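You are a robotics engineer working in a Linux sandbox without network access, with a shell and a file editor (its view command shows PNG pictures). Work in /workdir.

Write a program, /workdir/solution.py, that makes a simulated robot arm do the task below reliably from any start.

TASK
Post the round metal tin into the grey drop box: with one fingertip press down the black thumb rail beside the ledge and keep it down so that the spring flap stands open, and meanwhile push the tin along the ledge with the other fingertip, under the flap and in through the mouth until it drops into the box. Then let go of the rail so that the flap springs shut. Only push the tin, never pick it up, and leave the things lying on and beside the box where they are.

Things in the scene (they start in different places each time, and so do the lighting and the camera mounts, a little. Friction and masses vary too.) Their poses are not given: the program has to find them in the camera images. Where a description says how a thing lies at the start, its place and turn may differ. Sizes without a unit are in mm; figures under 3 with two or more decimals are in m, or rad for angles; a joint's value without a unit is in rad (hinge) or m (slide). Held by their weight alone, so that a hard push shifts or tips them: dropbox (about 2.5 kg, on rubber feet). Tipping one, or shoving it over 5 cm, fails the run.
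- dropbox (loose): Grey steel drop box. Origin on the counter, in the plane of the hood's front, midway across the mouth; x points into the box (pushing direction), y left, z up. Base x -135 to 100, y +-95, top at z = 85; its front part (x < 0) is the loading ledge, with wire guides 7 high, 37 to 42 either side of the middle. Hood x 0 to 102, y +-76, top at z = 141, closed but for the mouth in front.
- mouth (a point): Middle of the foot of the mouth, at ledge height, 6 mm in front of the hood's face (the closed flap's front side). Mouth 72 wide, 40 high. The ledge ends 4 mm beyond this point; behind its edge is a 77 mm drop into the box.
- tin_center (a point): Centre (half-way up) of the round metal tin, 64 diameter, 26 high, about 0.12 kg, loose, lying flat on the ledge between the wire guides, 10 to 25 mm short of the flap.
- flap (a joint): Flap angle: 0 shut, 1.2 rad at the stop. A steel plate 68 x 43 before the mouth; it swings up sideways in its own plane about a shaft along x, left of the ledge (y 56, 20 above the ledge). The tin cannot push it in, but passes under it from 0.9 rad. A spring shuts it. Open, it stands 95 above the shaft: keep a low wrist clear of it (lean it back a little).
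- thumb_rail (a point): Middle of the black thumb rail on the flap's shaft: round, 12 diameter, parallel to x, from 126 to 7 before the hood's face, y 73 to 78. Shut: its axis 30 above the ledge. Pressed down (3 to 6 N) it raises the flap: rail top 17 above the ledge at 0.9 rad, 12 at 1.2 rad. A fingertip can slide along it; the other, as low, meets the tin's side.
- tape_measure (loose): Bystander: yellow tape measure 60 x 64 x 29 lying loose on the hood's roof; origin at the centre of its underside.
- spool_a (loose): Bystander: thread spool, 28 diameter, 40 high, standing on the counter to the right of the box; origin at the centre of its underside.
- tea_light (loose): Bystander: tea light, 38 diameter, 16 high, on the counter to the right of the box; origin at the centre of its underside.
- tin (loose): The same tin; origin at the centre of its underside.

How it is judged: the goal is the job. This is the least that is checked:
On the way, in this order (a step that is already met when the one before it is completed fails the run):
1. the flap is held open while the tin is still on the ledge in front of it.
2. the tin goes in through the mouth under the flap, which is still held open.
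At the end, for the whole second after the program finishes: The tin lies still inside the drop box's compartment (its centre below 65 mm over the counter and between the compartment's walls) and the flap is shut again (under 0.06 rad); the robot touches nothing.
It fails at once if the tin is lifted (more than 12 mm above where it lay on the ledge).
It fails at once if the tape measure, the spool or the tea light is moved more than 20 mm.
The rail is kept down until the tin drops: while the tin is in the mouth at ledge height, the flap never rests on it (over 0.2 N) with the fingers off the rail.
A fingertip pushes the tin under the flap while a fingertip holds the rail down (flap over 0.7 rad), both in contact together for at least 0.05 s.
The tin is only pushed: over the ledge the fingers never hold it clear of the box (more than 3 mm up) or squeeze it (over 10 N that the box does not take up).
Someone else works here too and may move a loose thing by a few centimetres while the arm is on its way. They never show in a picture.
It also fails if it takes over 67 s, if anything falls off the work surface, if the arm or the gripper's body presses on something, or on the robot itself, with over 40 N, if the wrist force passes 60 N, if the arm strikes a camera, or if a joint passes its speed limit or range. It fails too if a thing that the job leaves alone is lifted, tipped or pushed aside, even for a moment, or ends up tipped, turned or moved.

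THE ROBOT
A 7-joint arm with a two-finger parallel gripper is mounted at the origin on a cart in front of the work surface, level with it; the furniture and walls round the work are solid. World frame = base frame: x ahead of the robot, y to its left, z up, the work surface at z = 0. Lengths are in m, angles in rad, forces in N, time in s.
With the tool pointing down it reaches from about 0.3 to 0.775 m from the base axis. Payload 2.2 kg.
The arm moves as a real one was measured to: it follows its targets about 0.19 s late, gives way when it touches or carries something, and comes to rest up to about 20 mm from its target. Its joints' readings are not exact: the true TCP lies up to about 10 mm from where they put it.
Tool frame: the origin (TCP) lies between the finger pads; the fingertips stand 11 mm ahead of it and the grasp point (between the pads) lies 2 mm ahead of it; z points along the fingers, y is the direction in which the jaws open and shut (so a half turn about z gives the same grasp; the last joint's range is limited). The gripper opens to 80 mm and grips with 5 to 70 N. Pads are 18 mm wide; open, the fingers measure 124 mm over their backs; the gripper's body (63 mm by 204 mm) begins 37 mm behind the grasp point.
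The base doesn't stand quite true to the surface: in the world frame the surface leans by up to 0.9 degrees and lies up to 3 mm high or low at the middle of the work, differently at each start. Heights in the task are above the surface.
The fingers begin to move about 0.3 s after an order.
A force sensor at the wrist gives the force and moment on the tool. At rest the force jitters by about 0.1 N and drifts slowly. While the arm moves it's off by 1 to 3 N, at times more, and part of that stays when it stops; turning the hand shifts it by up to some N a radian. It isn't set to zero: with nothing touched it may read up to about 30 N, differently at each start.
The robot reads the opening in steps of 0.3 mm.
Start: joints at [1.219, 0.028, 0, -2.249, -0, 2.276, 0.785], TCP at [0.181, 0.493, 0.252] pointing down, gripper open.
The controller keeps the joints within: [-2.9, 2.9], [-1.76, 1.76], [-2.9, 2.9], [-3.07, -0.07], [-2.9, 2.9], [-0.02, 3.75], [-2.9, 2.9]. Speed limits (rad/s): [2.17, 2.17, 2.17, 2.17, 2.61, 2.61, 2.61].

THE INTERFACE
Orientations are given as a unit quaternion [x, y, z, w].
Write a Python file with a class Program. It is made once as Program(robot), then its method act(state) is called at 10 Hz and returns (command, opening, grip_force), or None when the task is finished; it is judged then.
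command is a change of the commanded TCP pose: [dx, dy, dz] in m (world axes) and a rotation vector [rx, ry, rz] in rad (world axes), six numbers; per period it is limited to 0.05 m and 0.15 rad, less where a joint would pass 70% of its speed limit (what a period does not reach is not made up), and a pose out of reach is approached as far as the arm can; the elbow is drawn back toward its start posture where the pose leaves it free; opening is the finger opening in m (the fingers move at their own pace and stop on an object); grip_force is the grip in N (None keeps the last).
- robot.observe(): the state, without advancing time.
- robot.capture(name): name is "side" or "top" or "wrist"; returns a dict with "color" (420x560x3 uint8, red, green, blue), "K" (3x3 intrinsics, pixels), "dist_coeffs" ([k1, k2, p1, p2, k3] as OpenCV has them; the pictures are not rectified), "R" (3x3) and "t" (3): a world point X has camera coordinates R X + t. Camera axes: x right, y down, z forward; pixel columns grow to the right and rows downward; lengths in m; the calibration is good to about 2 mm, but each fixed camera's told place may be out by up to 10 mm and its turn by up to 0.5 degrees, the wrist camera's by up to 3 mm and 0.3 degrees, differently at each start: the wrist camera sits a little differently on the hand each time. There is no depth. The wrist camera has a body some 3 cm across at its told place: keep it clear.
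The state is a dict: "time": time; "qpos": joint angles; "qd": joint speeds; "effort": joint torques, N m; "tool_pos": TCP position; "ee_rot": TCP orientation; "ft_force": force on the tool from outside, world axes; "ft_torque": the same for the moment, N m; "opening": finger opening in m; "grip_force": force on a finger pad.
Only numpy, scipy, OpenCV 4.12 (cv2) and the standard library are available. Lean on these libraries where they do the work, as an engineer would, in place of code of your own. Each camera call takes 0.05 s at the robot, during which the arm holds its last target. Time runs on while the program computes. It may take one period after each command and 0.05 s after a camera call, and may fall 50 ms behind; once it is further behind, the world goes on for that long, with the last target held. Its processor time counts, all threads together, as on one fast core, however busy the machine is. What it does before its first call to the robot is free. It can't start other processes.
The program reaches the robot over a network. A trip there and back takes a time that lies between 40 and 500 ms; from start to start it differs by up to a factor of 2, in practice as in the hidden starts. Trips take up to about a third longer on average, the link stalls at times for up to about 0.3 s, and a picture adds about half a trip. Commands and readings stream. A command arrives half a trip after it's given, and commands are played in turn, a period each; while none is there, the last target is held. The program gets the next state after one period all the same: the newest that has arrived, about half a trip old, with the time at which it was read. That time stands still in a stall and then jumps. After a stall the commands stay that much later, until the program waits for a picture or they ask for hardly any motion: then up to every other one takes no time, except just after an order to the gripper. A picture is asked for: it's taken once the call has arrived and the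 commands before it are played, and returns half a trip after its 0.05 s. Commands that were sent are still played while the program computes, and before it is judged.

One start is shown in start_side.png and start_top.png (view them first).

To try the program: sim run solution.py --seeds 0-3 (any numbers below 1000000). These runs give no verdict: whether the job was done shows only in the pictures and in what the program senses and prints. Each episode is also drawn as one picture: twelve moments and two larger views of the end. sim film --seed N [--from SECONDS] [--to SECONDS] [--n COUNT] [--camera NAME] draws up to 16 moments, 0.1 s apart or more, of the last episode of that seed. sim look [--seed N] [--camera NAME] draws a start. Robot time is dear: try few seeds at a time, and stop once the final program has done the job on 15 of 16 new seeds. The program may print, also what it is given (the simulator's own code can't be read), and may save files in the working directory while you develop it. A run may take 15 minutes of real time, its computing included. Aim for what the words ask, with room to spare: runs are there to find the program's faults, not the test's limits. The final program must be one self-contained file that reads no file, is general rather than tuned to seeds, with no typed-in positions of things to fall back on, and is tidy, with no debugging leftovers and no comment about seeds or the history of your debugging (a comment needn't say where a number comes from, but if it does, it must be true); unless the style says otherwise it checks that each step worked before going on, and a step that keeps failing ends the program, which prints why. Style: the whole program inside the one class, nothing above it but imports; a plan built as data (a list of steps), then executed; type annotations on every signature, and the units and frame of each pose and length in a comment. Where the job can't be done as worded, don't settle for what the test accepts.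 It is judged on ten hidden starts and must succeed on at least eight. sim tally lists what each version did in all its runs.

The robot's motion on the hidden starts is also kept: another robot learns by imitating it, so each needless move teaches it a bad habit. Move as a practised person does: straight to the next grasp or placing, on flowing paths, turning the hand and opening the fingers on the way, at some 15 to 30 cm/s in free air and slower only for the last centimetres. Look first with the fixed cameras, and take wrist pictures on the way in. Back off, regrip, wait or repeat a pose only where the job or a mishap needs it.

View /workdir/start_side.png

View /workdir/start_top.png

```bash
cd /workdir; ls -la; sim --help; sim run --help; sim film --help; sim look --help; nproc; python3 -V
```

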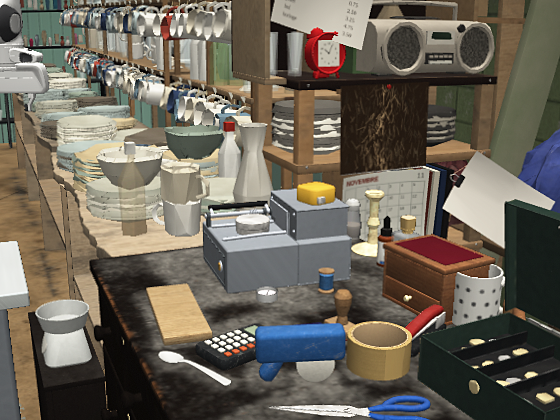

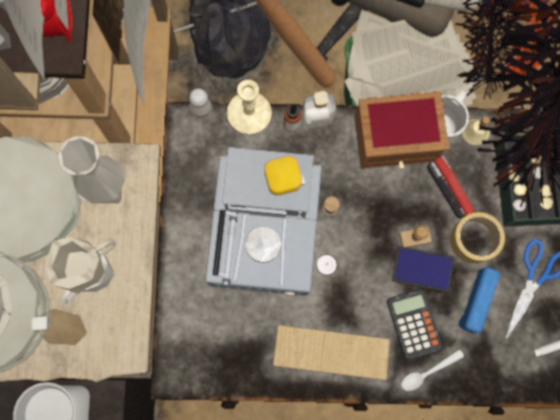

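```text
total 708
drwxr-xr-x  3 agent agent   4096 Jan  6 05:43 .
drwxr-xr-x 23 root  root    4096 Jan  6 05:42 ..
drwxr-xr-x  2 agent agent   4096 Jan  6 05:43 pics
-rw-r--r--  1 agent agent 393058 Jan  1  1970 start_side.png
-rw-r--r--  1 agent agent 318163 Jan  1  1970 start_top.png
usage: sim [-h] {run,look,film,tally} ...

positional arguments:
  {run,look,film,tally}

options:
  -h, --help            show this help message and exit
usage: sim run [-h] [--seeds SEEDS] [--film] program

positional arguments:
  program

options:
  -h, --help     show this help message and exit
  --seeds SEEDS
  --film
usage: sim film [-h] [--seed SEED] [--from START] [--to STOP] [--n N]
                [--camera CAMERA]

options:
  -h, --help       show this help message and exit
  --seed SEED
  --from START
  --to STOP
  --n N
  --camera CAMERA
usage: sim look [-h] [--seed SEED] [--camera CAMERA]

options:
  -h, --help       show this help message and exit
  --seed SEED
  --camera CAMERA
4
Python 3.13.15
```

```bash
cd /workdir; mkdir -p data; cat > grab.py <<'E'
import numpy as np, pickle, time, os
class Program:
    def __init__(self, robot):
        self.r=robot
        d={}
        s=robot.observe()
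        print(s)
        for n in ("top","side","wrist"):
            d[n]=robot.capture(n)
            print(n, robot.observe()["time"])
            c=d[n]; print(c["K"],c["dist_coeffs"],c["R"],-np.array(c["R"]).T@np.array(c["t"]), c.keys())
        d["state"]=s
        k=len(os.listdir("/workdir/data"))
        pickle.dump(d,open(f"/workdir/data/s{k}_{os.getpid()}.pkl","wb"))
    def act(self,s): return None
E
time sim run grab.py --seeds 0-1; ls data pics; sim tally
```

```text
seed 0: ran (2.98 s)
  peaks (forces smoothed over 0.04 s; joint_speed as a share of its limit): {'wrist_N': 0.06, 'joint_speed': 0.0}
  printed:
    {'time': 0.0, 'qpos': array([ 1.21888709e+00,  3.25843880e-02,  1.30620102e-04, -2.24805651e+00,
           -2.57414998e-07,  2.27637403e+00,  7.85424584e-01]), 'qd': array([-7.61382556e-04, -7.09962034e-04, -4.61915826e-04, -2.88857664e-07,
            1.90616872e-04,  1.36667726e-03,  3.04892009e-04]), 'effort': array([ -0.09774697, -30.13642783,  -0.04401919,  21.13894145,
             0.46958477,   2.38076277,  -0.05321122]), 'tool_pos': array([0.18085602, 0.49273557, 0.24988524]), 'ee_rot': array([ 0.81993528,  0.57245226, -0.00175041,  0.00121968]), 'ft_force': array([  3.48110692,   6.41317228, -10.7243603 ]), 'ft_torque': array([ 0.1556782 , -0.21119212, -0.0783179 ]), 'grip_force': 0.0, 'opening': 0.080586}
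    top 0.4
    [[748.72726707   0.         272.7033049 ]
     [  0.         748.72726707 216.22274692]
     [  0.           0.           1.        ]] [0.05235508 0.         0.         0.         0.        ] [[-2.74889579e-04 -9.99980803e-01 -6.19008454e-03]
     [-9.80605723e-01  1.48275201e-03 -1.95985248e-01]
     [ 1.95990664e-01  6.01615802e-03 -9.80587306e-01]] [ 0.34426234 -0.22699091  1.40055861] dict_keys(['color', 'K', 'dist_coeffs', 'R', 't'])
    side 0.9583
    [[704.2215841    0.         282.19578147]
     [  0.         704.2215841  218.18168488]
     [  0.           0.           1.        ]] [-0.10515409  0.          0.          0.          0.        ] [[ 0.92286269 -0.3840084  -0.02935982]
     [-0.12357137 -0.22304219 -0.96694483]
     [ 0.36476646  0.89598534 -0.25328976]] [ 0.10452132 -1.41978863  0.44243979] dict_keys(['color', 'K', 'dist_coeffs', 'R', 't'])
    wrist 1.5167
    [[290.69132709   0.         275.40688973]
     [  0.         290.69132709 206.71765842]
     [  0.           0.           1.        ]] [-0.03130446  0.          0.          0.          0.        ] [[ 9.38736031e-01 -3.44635973e-01  8.42288194e-04]
     [-3.21364274e-01 -8.74459358e-01  3.63381114e-01]
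     [-1.24497657e-01 -3.41389626e-01 -9.31640197e-01]] [0.18670125 0.57391692 0.32985357] dict_keys(['color', 'K', 'dist_coeffs', 'R', 't'])
seed 1: ran (3.12 s)
  peaks (forces smoothed over 0.04 s; joint_speed as a share of its limit): {'wrist_N': 0.04, 'joint_speed': 0.0}
  printed:
    {'time': 0.0, 'qpos': array([ 1.21890655e+00,  3.26216204e-02,  1.44112217e-04, -2.24806753e+00,
            4.17690557e-06,  2.27641929e+00,  7.85393561e-01]), 'qd': array([-6.74537859e-04, -4.13326794e-04,  7.36269356e-04,  6.13353496e-05,
            4.37683835e-04,  9.97717070e-04,  2.68007188e-04]), 'effort': array([ -0.36073238, -29.84867872,  -0.29625997,  21.28329725,
             0.48458021,   2.40725854,  -0.05305054]), 'tool_pos': array([0.18084001, 0.49274355, 0.24986488]), 'ee_rot': array([ 0.81991779,  0.5724773 , -0.00175273,  0.00121897]), 'ft_force': array([ 0.87835703, -6.31172884, -2.77075992]), 'ft_torque': array([-0.0661259 ,  0.01211103, -0.07178774]), 'grip_force': 0.0, 'opening': 0.080586}
    top 0.425
    [[748.72726707   0.         272.7033049 ]
     [  0.         748.72726707 216.22274692]
     [  0.           0.           1.        ]] [0.05235508 0.         0.         0.         0.        ] [[-0.01887162 -0.99982012  0.00189513]
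     [-0.98689323  0.01832372 -0.16033089]
     [ 0.16026732 -0.004896   -0.9870615 ]] [ 0.3560094  -0.22333623  1.39292986] dict_keys(['color', 'K', 'dist_coeffs', 'R', 't'])
    side 1.0333
    [[704.2215841    0.         282.19578147]
     [  0.         704.2215841  218.18168488]
     [  0.           0.           1.        ]] [-0.10515409  0.          0.          0.          0.        ] [[ 0.92667769 -0.37516056 -0.02286955]
     [-0.13274059 -0.26974086 -0.9537399 ]
     [ 0.35163675  0.88684521 -0.29976187]] [ 0.12802543 -1.4110862   0.47981333] dict_keys(['color', 'K', 'dist_coeffs', 'R', 't'])
    wrist 1.6333
    [[290.69132709   0.         275.40688973]
     [  0.         290.69132709 206.71765842]
     [  0.           0.           1.        ]] [-0.03130446  0.          0.          0.          0.        ] [[ 9.38749388e-01 -3.44599591e-01  8.41140037e-04]
     [-3.21328183e-01 -8.74466996e-01  3.63394651e-01]
     [-1.24490099e-01 -3.41406789e-01 -9.31634918e-01]] [0.18667687 0.57392707 0.3298413 ] dict_keys(['color', 'K', 'dist_coeffs', 'R', 't'])
2 run
data:
s0_864.pkl
s1_863.pkl

pics:
version 1, grab.py: 2 runs, on seeds 0-1; peak wrist force 0 N, highest fall 0 mm, largest shift of a thing to be left alone 0 mm
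The program as it stands hasn't run.

real	0m11.291s
user	0m0.036s
sys	0m0.004s
```

```bash
cd /workdir; sed -i 's/^        print(s)/        pass/; /print(c\["K"\]/s/; print.*//; /print(n, robot/d' grab.py; sed -i 's/k=len(os.listdir("\/workdir\/data"))/k=0/; s/s{k}_{os.getpid()}.pkl/t{time.time():.2f}.pkl/' grab.py; cat grab.py; mv data/s0_* data/s0.pkl; mv data/s1_* data/s1.pkl; for s in 2 3 4 5 6 7; do sim run grab.py --seeds $s >/dev/null; mv data/t*.pkl data/s$s.pkl; done; ls data pics; sim look --seed 0 --camera top; sim look --seed 0 --camera foo
python3 - <<'E'
import pickle,cv2,numpy as np
for n in ("top","side"):
    ims=[pickle.load(open(f"data/s{i}.pkl","rb"))[n]["color"][...,::-1] for i in range(8)]
    cv2.imwrite(f"m_{n}.png",np.vstack([np.hstack(ims[:3]),np.hstack(ims[3:6]),np.hstack(ims[6:]+[ims[0]*0])]))
E
```

```text
import numpy as np, pickle, time, os
class Program:
    def __init__(self, robot):
        self.r=robot
        d={}
        s=robot.observe()
        pass
        for n in ("top","side","wrist"):
            d[n]=robot.capture(n)
            c=d[n]
        d["state"]=s
        k=0
        pickle.dump(d,open(f"/workdir/data/t{time.time():.2f}.pkl","wb"))
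    def act(self,s): return None
data:
s0.pkl
s1.pkl
s2.pkl
s3.pkl
s4.pkl
s5.pkl
s6.pkl
s7.pkl

pics:
picture: /workdir/pics/look_1.png
refused: cameras: side, top, wrist
```

View /workdir/m_top.png

View /workdir/m_side.png

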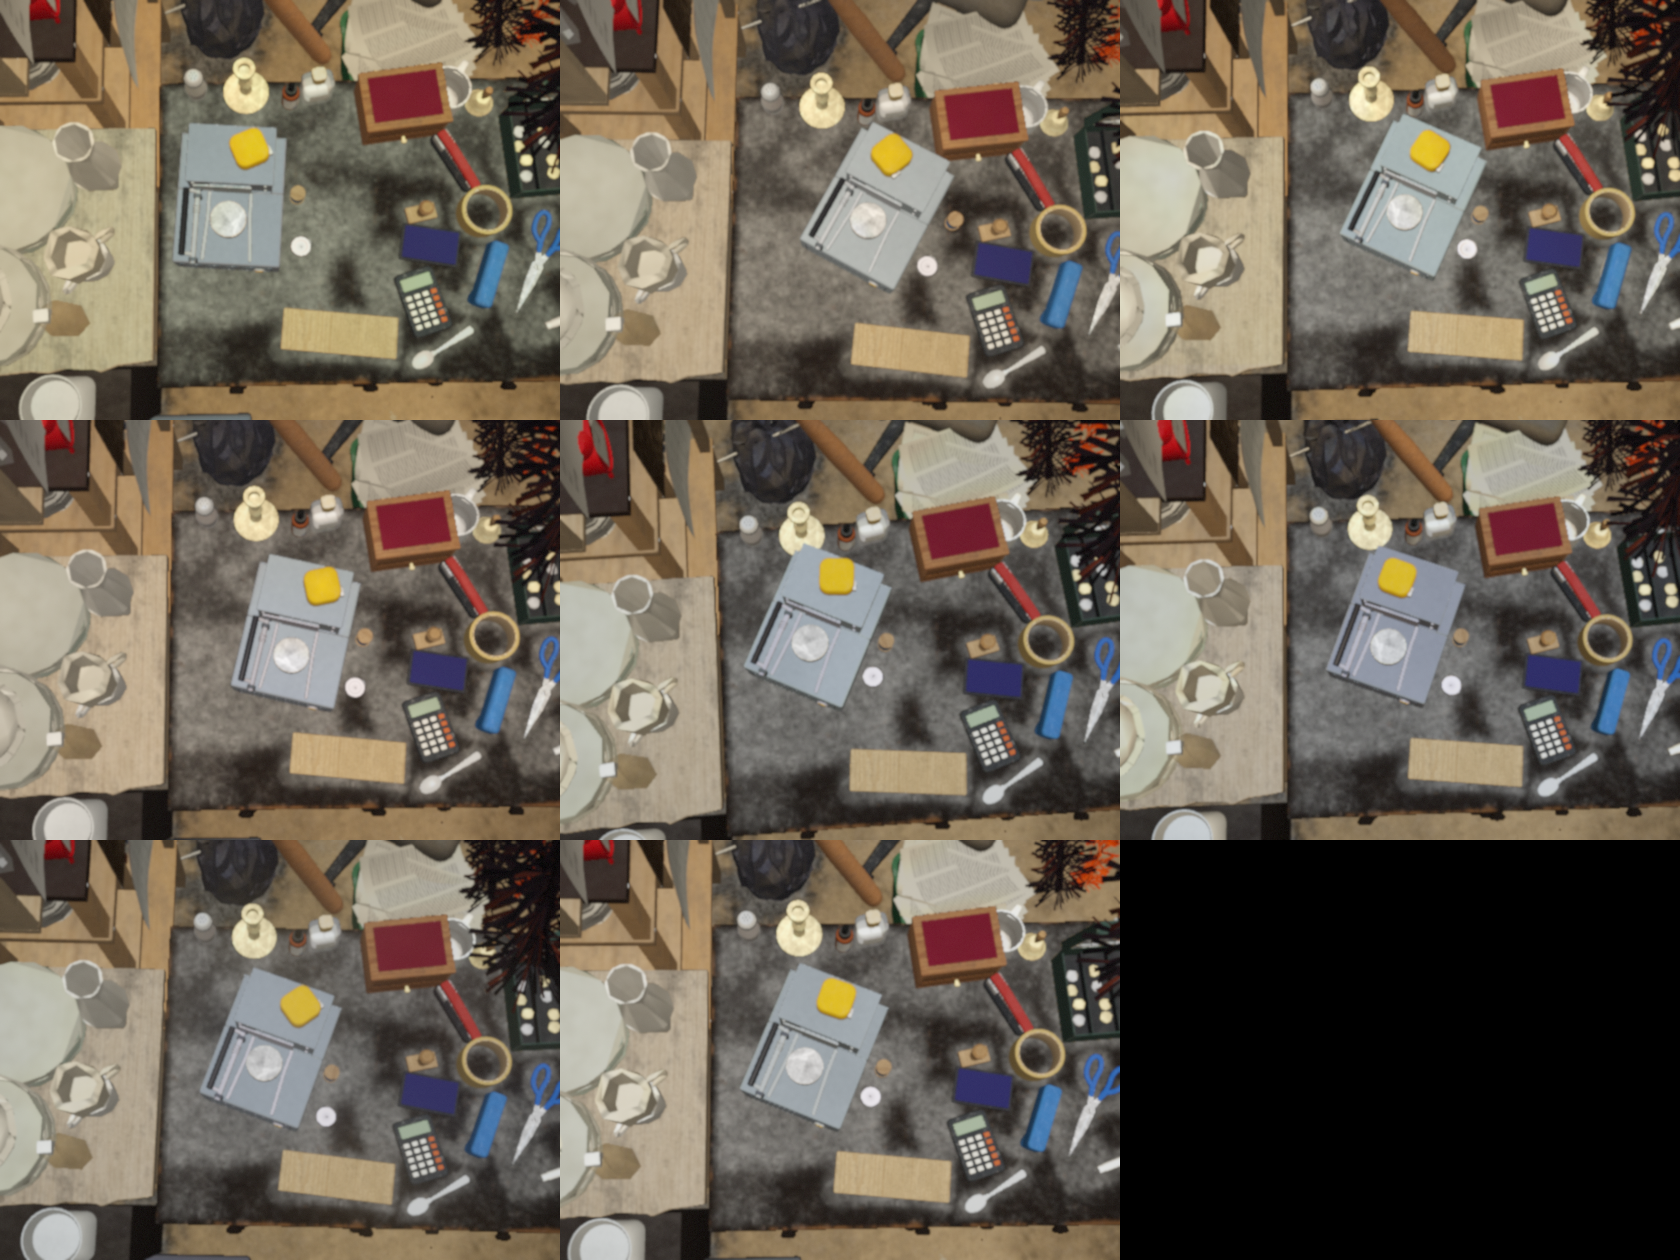

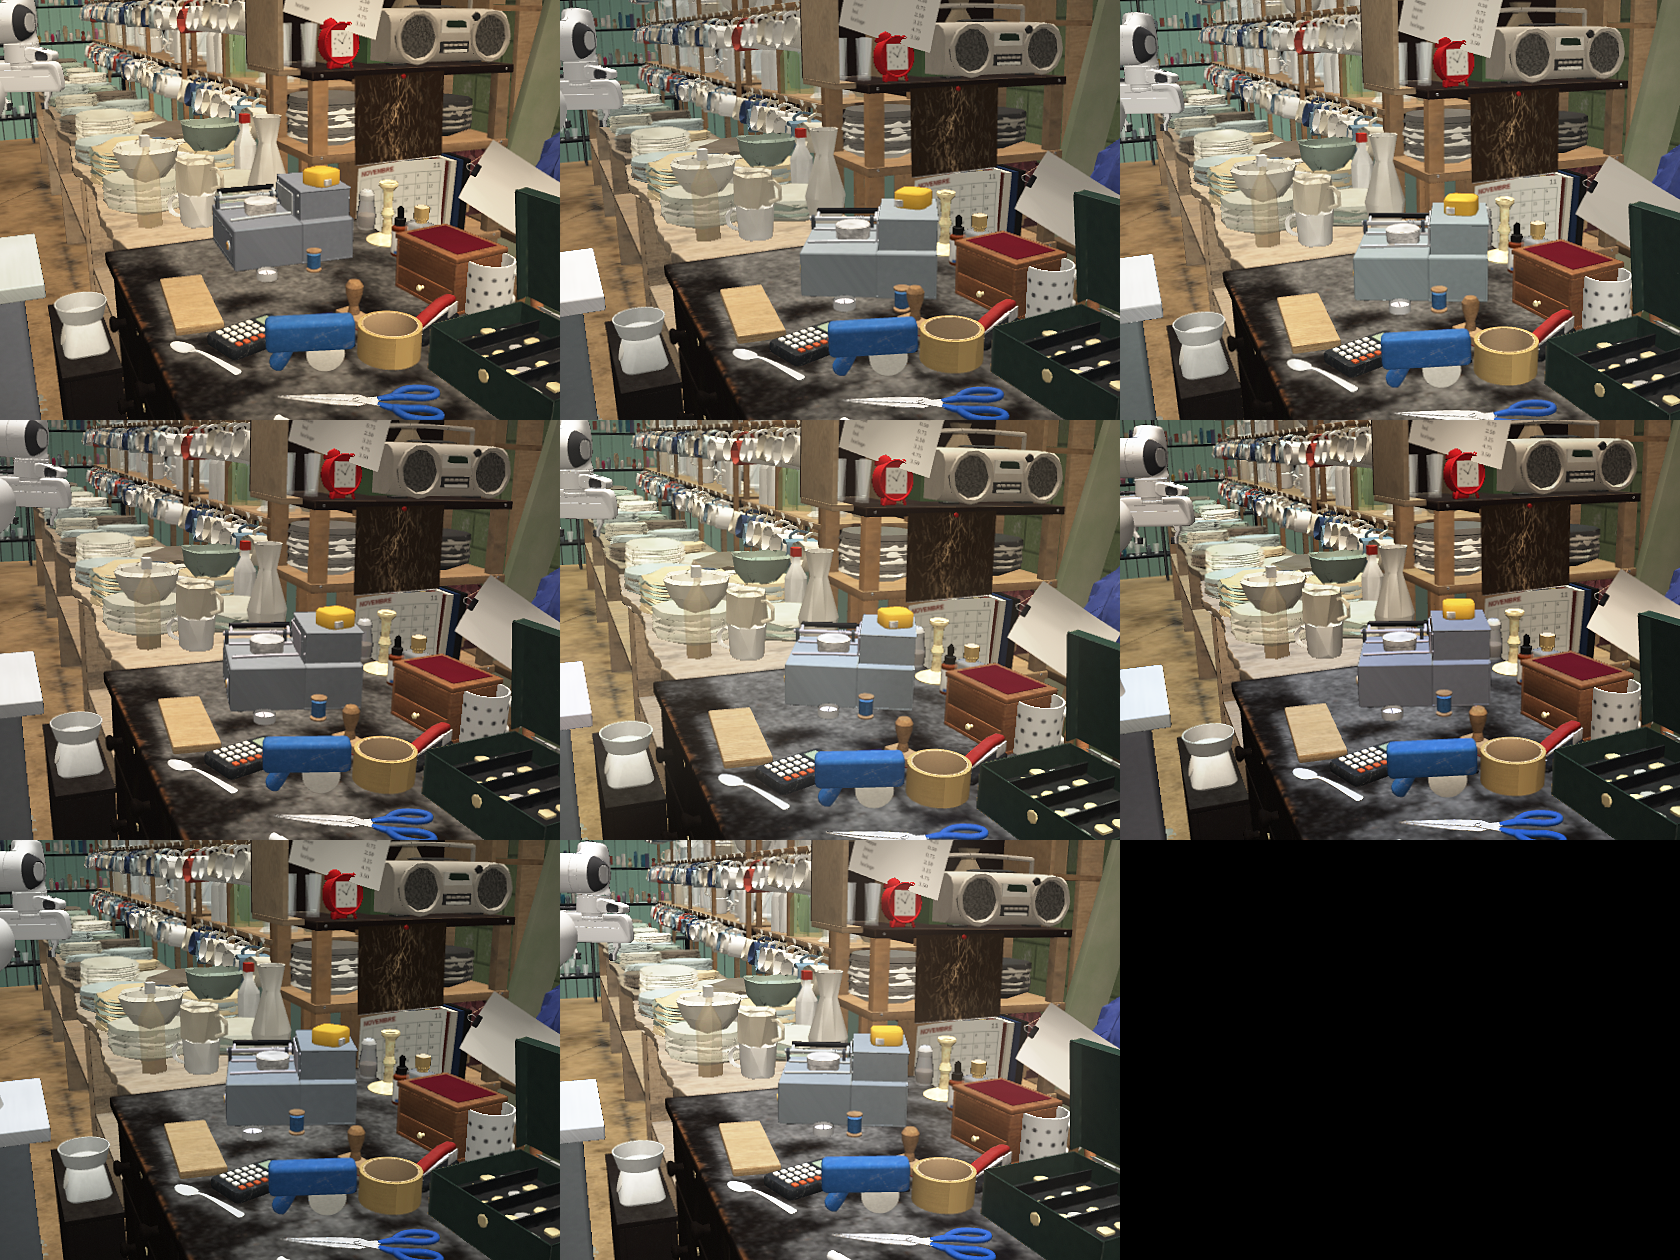

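```bash
cd /workdir; python3 - <<'E'
import pickle,cv2,numpy as np
d=pickle.load(open("data/s0.pkl","rb"))
a=cv2.resize(d["top"]["color"][100:290,150:340,::-1],None,fx=4,fy=4,interpolation=cv2.INTER_CUBIC)
b=cv2.resize(d["side"]["color"][130:320,190:380,::-1],None,fx=4,fy=4,interpolation=cv2.INTER_CUBIC)
w=cv2.resize(d["wrist"]["color"][...,::-1],None,fx=2,fy=2,interpolation=cv2.INTER_CUBIC)
im=np.zeros((1600,1520,3),np.uint8); im[:760,:760]=a; im[:760,760:]=b; im[760:,:1120]=w
cv2.imwrite("v.png",im)
def tri(pt,ps):
    P=[];x=[]
    for n,p in(("top",pt),("side",ps)):
        c=d[n];x.append(cv2.undistortPoints(np.array([[p]],float),np.array(c["K"]),np.array(c["dist_coeffs"])).reshape(2,1));P.append(np.c_[c["R"],c["t"]])
    X=cv2.triangulatePoints(*P,*x);return (X[:3]/X[3]).ravel().round(3)
print("vase",tri((73,142),(264,116)),"cups",tri((72,254),(194,156)),"candle",tri((40,315),(142,138)),"tin",tri((228,218),(260,201)),"candlestick",tri((244,68),(388,182)), "tablecorner", tri((155,372),(112,245)))
from scipy.spatial.transform import Rotation as Ro
for i in range(8):
    d=pickle.load(open(f"data/s{i}.pkl","rb"));s=d["state"];c=d["wrist"];Rt=Ro.from_quat(s["ee_rot"]).as_matrix()
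    print((Rt.T@(-c["R"].T@c["t"]-s["tool_pos"])).round(4),Ro.from_matrix(Rt.T@c["R"].T).as_euler("xyz",degrees=True).round(2))
print(Rt.T@c["R"].T)
E
```

View /workdir/v.png

```text
vase [0.678 0.087 0.222] cups [0.51  0.105 0.143] candle [0.406 0.142 0.189] tin [ 0.572 -0.154  0.096] candlestick [ 0.842 -0.187  0.11 ] tablecorner [ 0.301 -0.012  0.002]
[ 0.0779 -0.0225 -0.0803] [-2.106e+01  5.000e-02  9.000e+01]
[ 0.0779 -0.0225 -0.0803] [-2.106e+01  5.000e-02  9.000e+01]
[ 0.0779 -0.0225 -0.0803] [-2.107e+01  5.000e-02  9.001e+01]
[ 0.0779 -0.0225 -0.0803] [-2.106e+01  5.000e-02  9.000e+01]
[ 0.0779 -0.0225 -0.0803] [-2.107e+01  5.000e-02  9.001e+01]
[ 0.0779 -0.0225 -0.0803] [-2.106e+01  5.000e-02  9.001e+01]
[ 0.0779 -0.0225 -0.0803] [-2.107e+01  5.000e-02  9.000e+01]
[ 0.0779 -0.0225 -0.0803] [-2.106e+01  5.000e-02  9.000e+01]
[[-5.17569950e-05 -9.33193691e-01 -3.59373805e-01]
 [ 9.99999636e-01 -3.54298497e-04  7.75994638e-04]
 [-8.51478900e-04 -3.59373634e-01  9.33193370e-01]]
```

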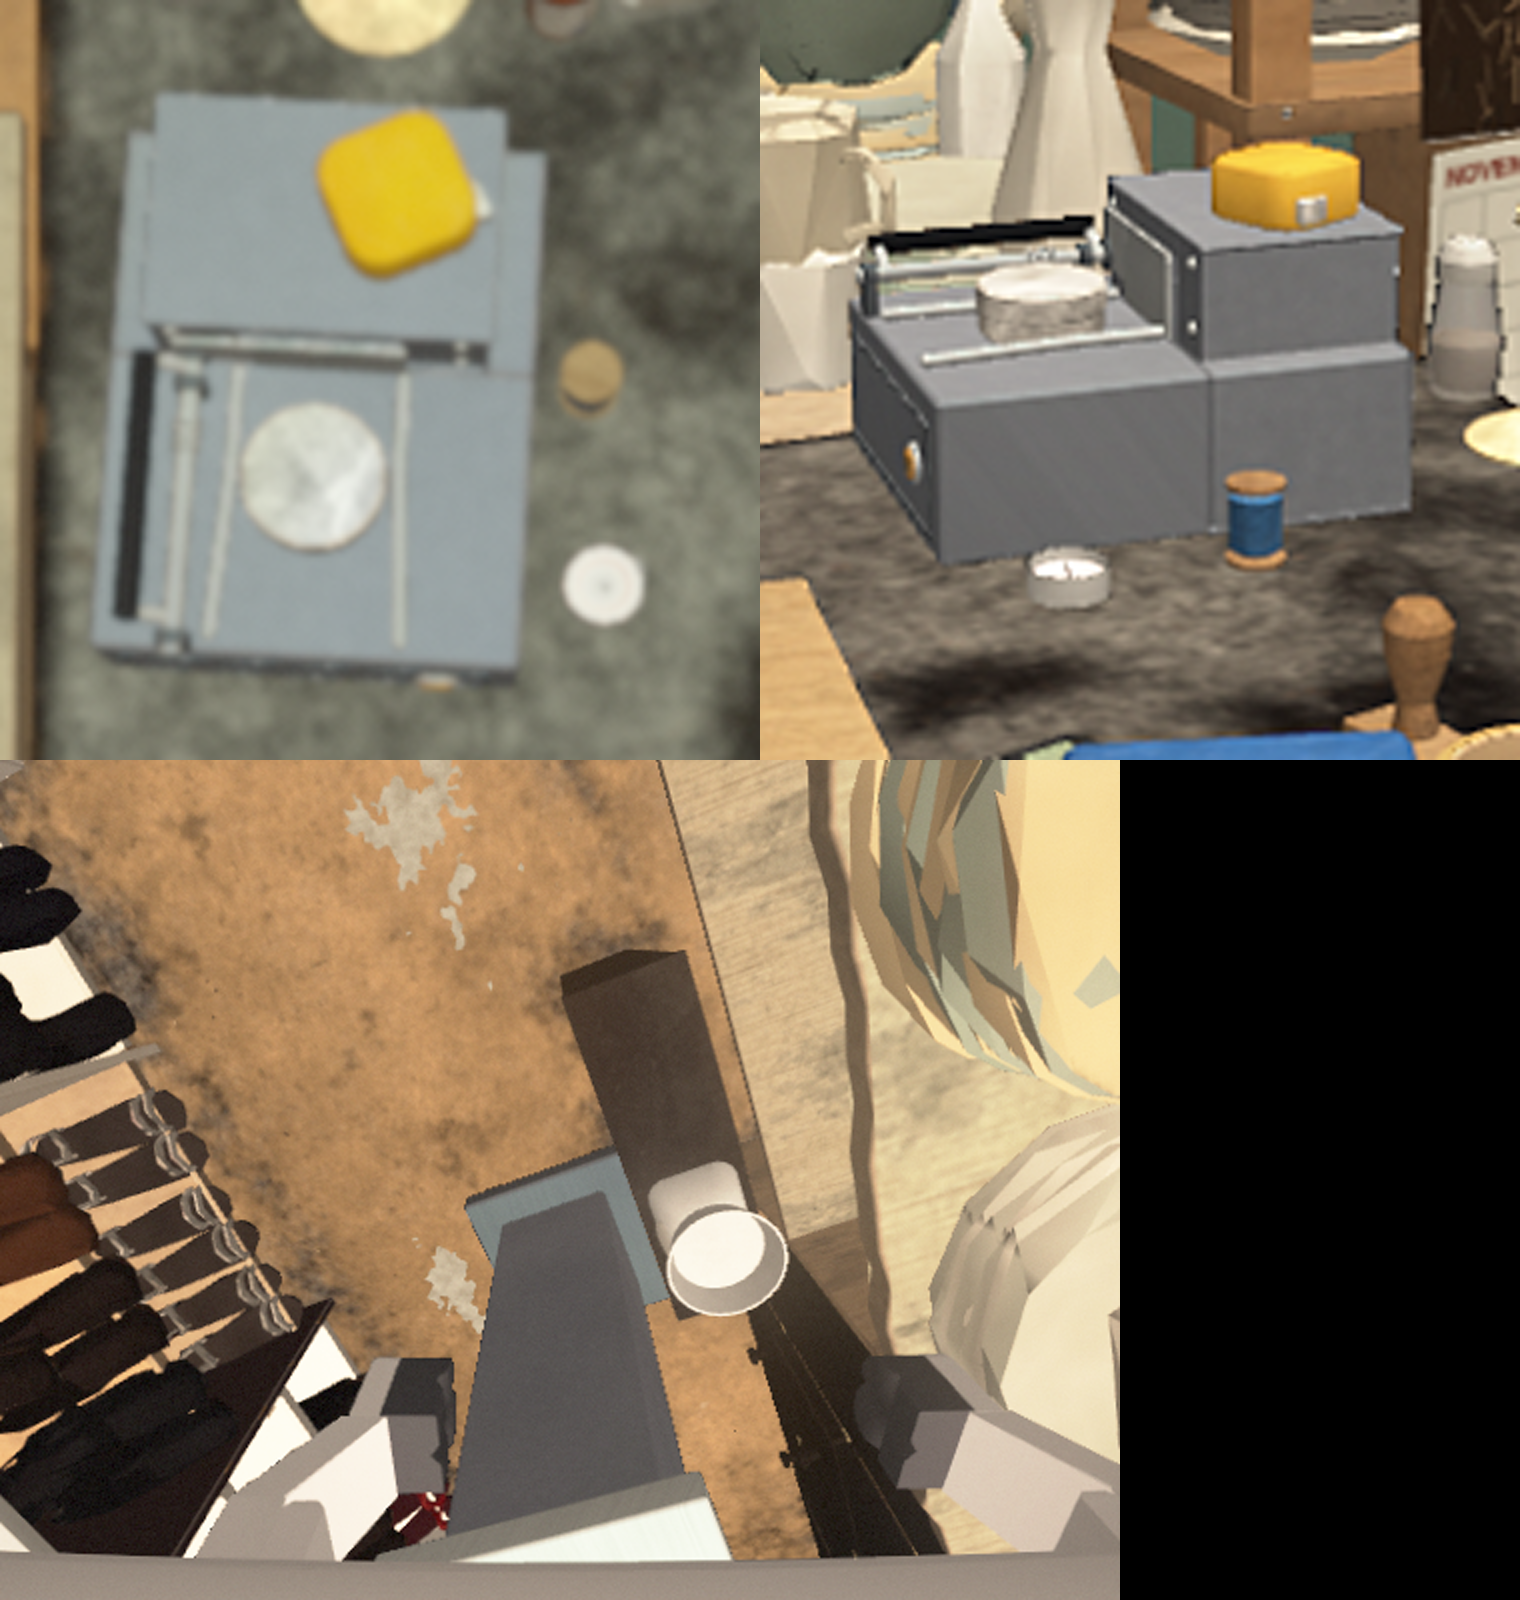

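```bash
cd /workdir; cat > vis0.py <<'E'
import numpy as np, cv2, pickle, time
def prep(c):
    K=np.array(c["K"]);img=cv2.undistort(c["color"],K,np.array(c["dist_coeffs"]))
    g=np.log(cv2.cvtColor(img,cv2.COLOR_RGB2GRAY).astype(np.float32)+20)
    return dict(img=img,g=g,P=K@np.c_[c["R"],c["t"]],eye=-c["R"].T@c["t"])
# (z, x0,x1,y0,y1, polarity, weight)
E=[(.085,-.135,.1,.095,.095,0,1),(.085,-.135,.1,-.095,-.095,0,1),(.085,-.135,-.135,-.095,.095,0,1),
   (.141,0,0,-.076,.076,0,1),(.141,.102,.102,-.076,.076,0,1),
   (.115,-.126,-.007,.0816,.0816,1,2),(.115,-.126,-.007,.0696,.0696,-1,2)]
def coarse(v,centre,span,yaws,res=.003):
    n=int(span/res);m=int(.14/res)+1;N=2*(n+m)+1;best=(-1e9,)
    out=[]
    for yaw in yaws:
        c,s=np.cos(yaw),np.sin(yaw);A=np.array([[c,-s],[s,c]])
        o=centre-A@np.array([1,1])*(n+m)*res
        sc=np.zeros((2*n+1,2*n+1),np.float32);L={}
        for z,x0,x1,y0,y1,pol,w in E:
            if z not in L:
                H=v["P"]@np.array([[c*res,-s*res,o[0]],[s*res,c*res,o[1]],[0,0,z],[0,0,1]])
                L[z]=cv2.warpPerspective(v["g"],H,(N,N),flags=cv2.INTER_LINEAR|cv2.WARP_INVERSE_MAP,borderMode=cv2.BORDER_REPLICATE)
            al=y0==y1
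            g=cv2.Sobel(L[z],cv2.CV_32F,int(not al),int(al),scale=.25)
            g=np.clip(g*pol,-.8,.8)/.8 if pol else np.clip(g,-.3,.3)/.3
            g=cv2.blur(g,(int((x1-x0)/res)+1,int((y1-y0)/res)+1))
            i=m+round((y0+y1)/2/res);j=m+round((x0+x1)/2/res)
            g=g[i:i+2*n+1,j:j+2*n+1]
            sc+=w*(g if pol else abs(g))
        _,mx,_,p=cv2.minMaxLoc(sc)
        out.append((mx,*(centre+A@((np.array(p)-n)*res)),yaw))
    return sorted(out)[::-1]
if __name__=="__main__":
    cv2.setNumThreads(1)
    for i in range(8):
        v=prep(pickle.load(open(f"data/s{i}.pkl","rb"))["top"]);t=time.time()
        o=coarse(v,np.array([.55,0.]),.4,np.radians(np.arange(-75,76,4)))
        far=[k for k in o if np.hypot(k[1]-o[0][1],k[2]-o[0][2])>.04][0]
        print(i,np.round(o[0],3),np.round(far,3),round(time.time()-t,2))
E
python3 vis0.py
```

```text
0 [ 7.299  0.62  -0.154 -0.052] [3.041 0.442 0.168 0.087] 0.37
1 [ 7.603  0.64  -0.305 -0.471] [3.556 0.897 0.204 0.017] 0.42
2 [ 7.777  0.642 -0.276 -0.471] [ 3.403  0.756 -0.122  0.017] 0.46
3 [ 6.653  0.606 -0.279 -0.262] [ 3.327  0.753 -0.137 -0.052] 0.41
4 [ 7.732  0.644 -0.219 -0.471] [3.861 0.916 0.165 0.017] 0.33
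5 [ 6.66   0.63  -0.249 -0.401] [ 3.402  0.378 -0.126 -0.052] 0.24
6 [ 6.751  0.61  -0.24  -0.332] [3.321 0.858 0.202 0.087] 0.29
7 [ 7.073  0.613 -0.229 -0.401] [ 3.413  0.751 -0.128 -0.052] 0.23
```

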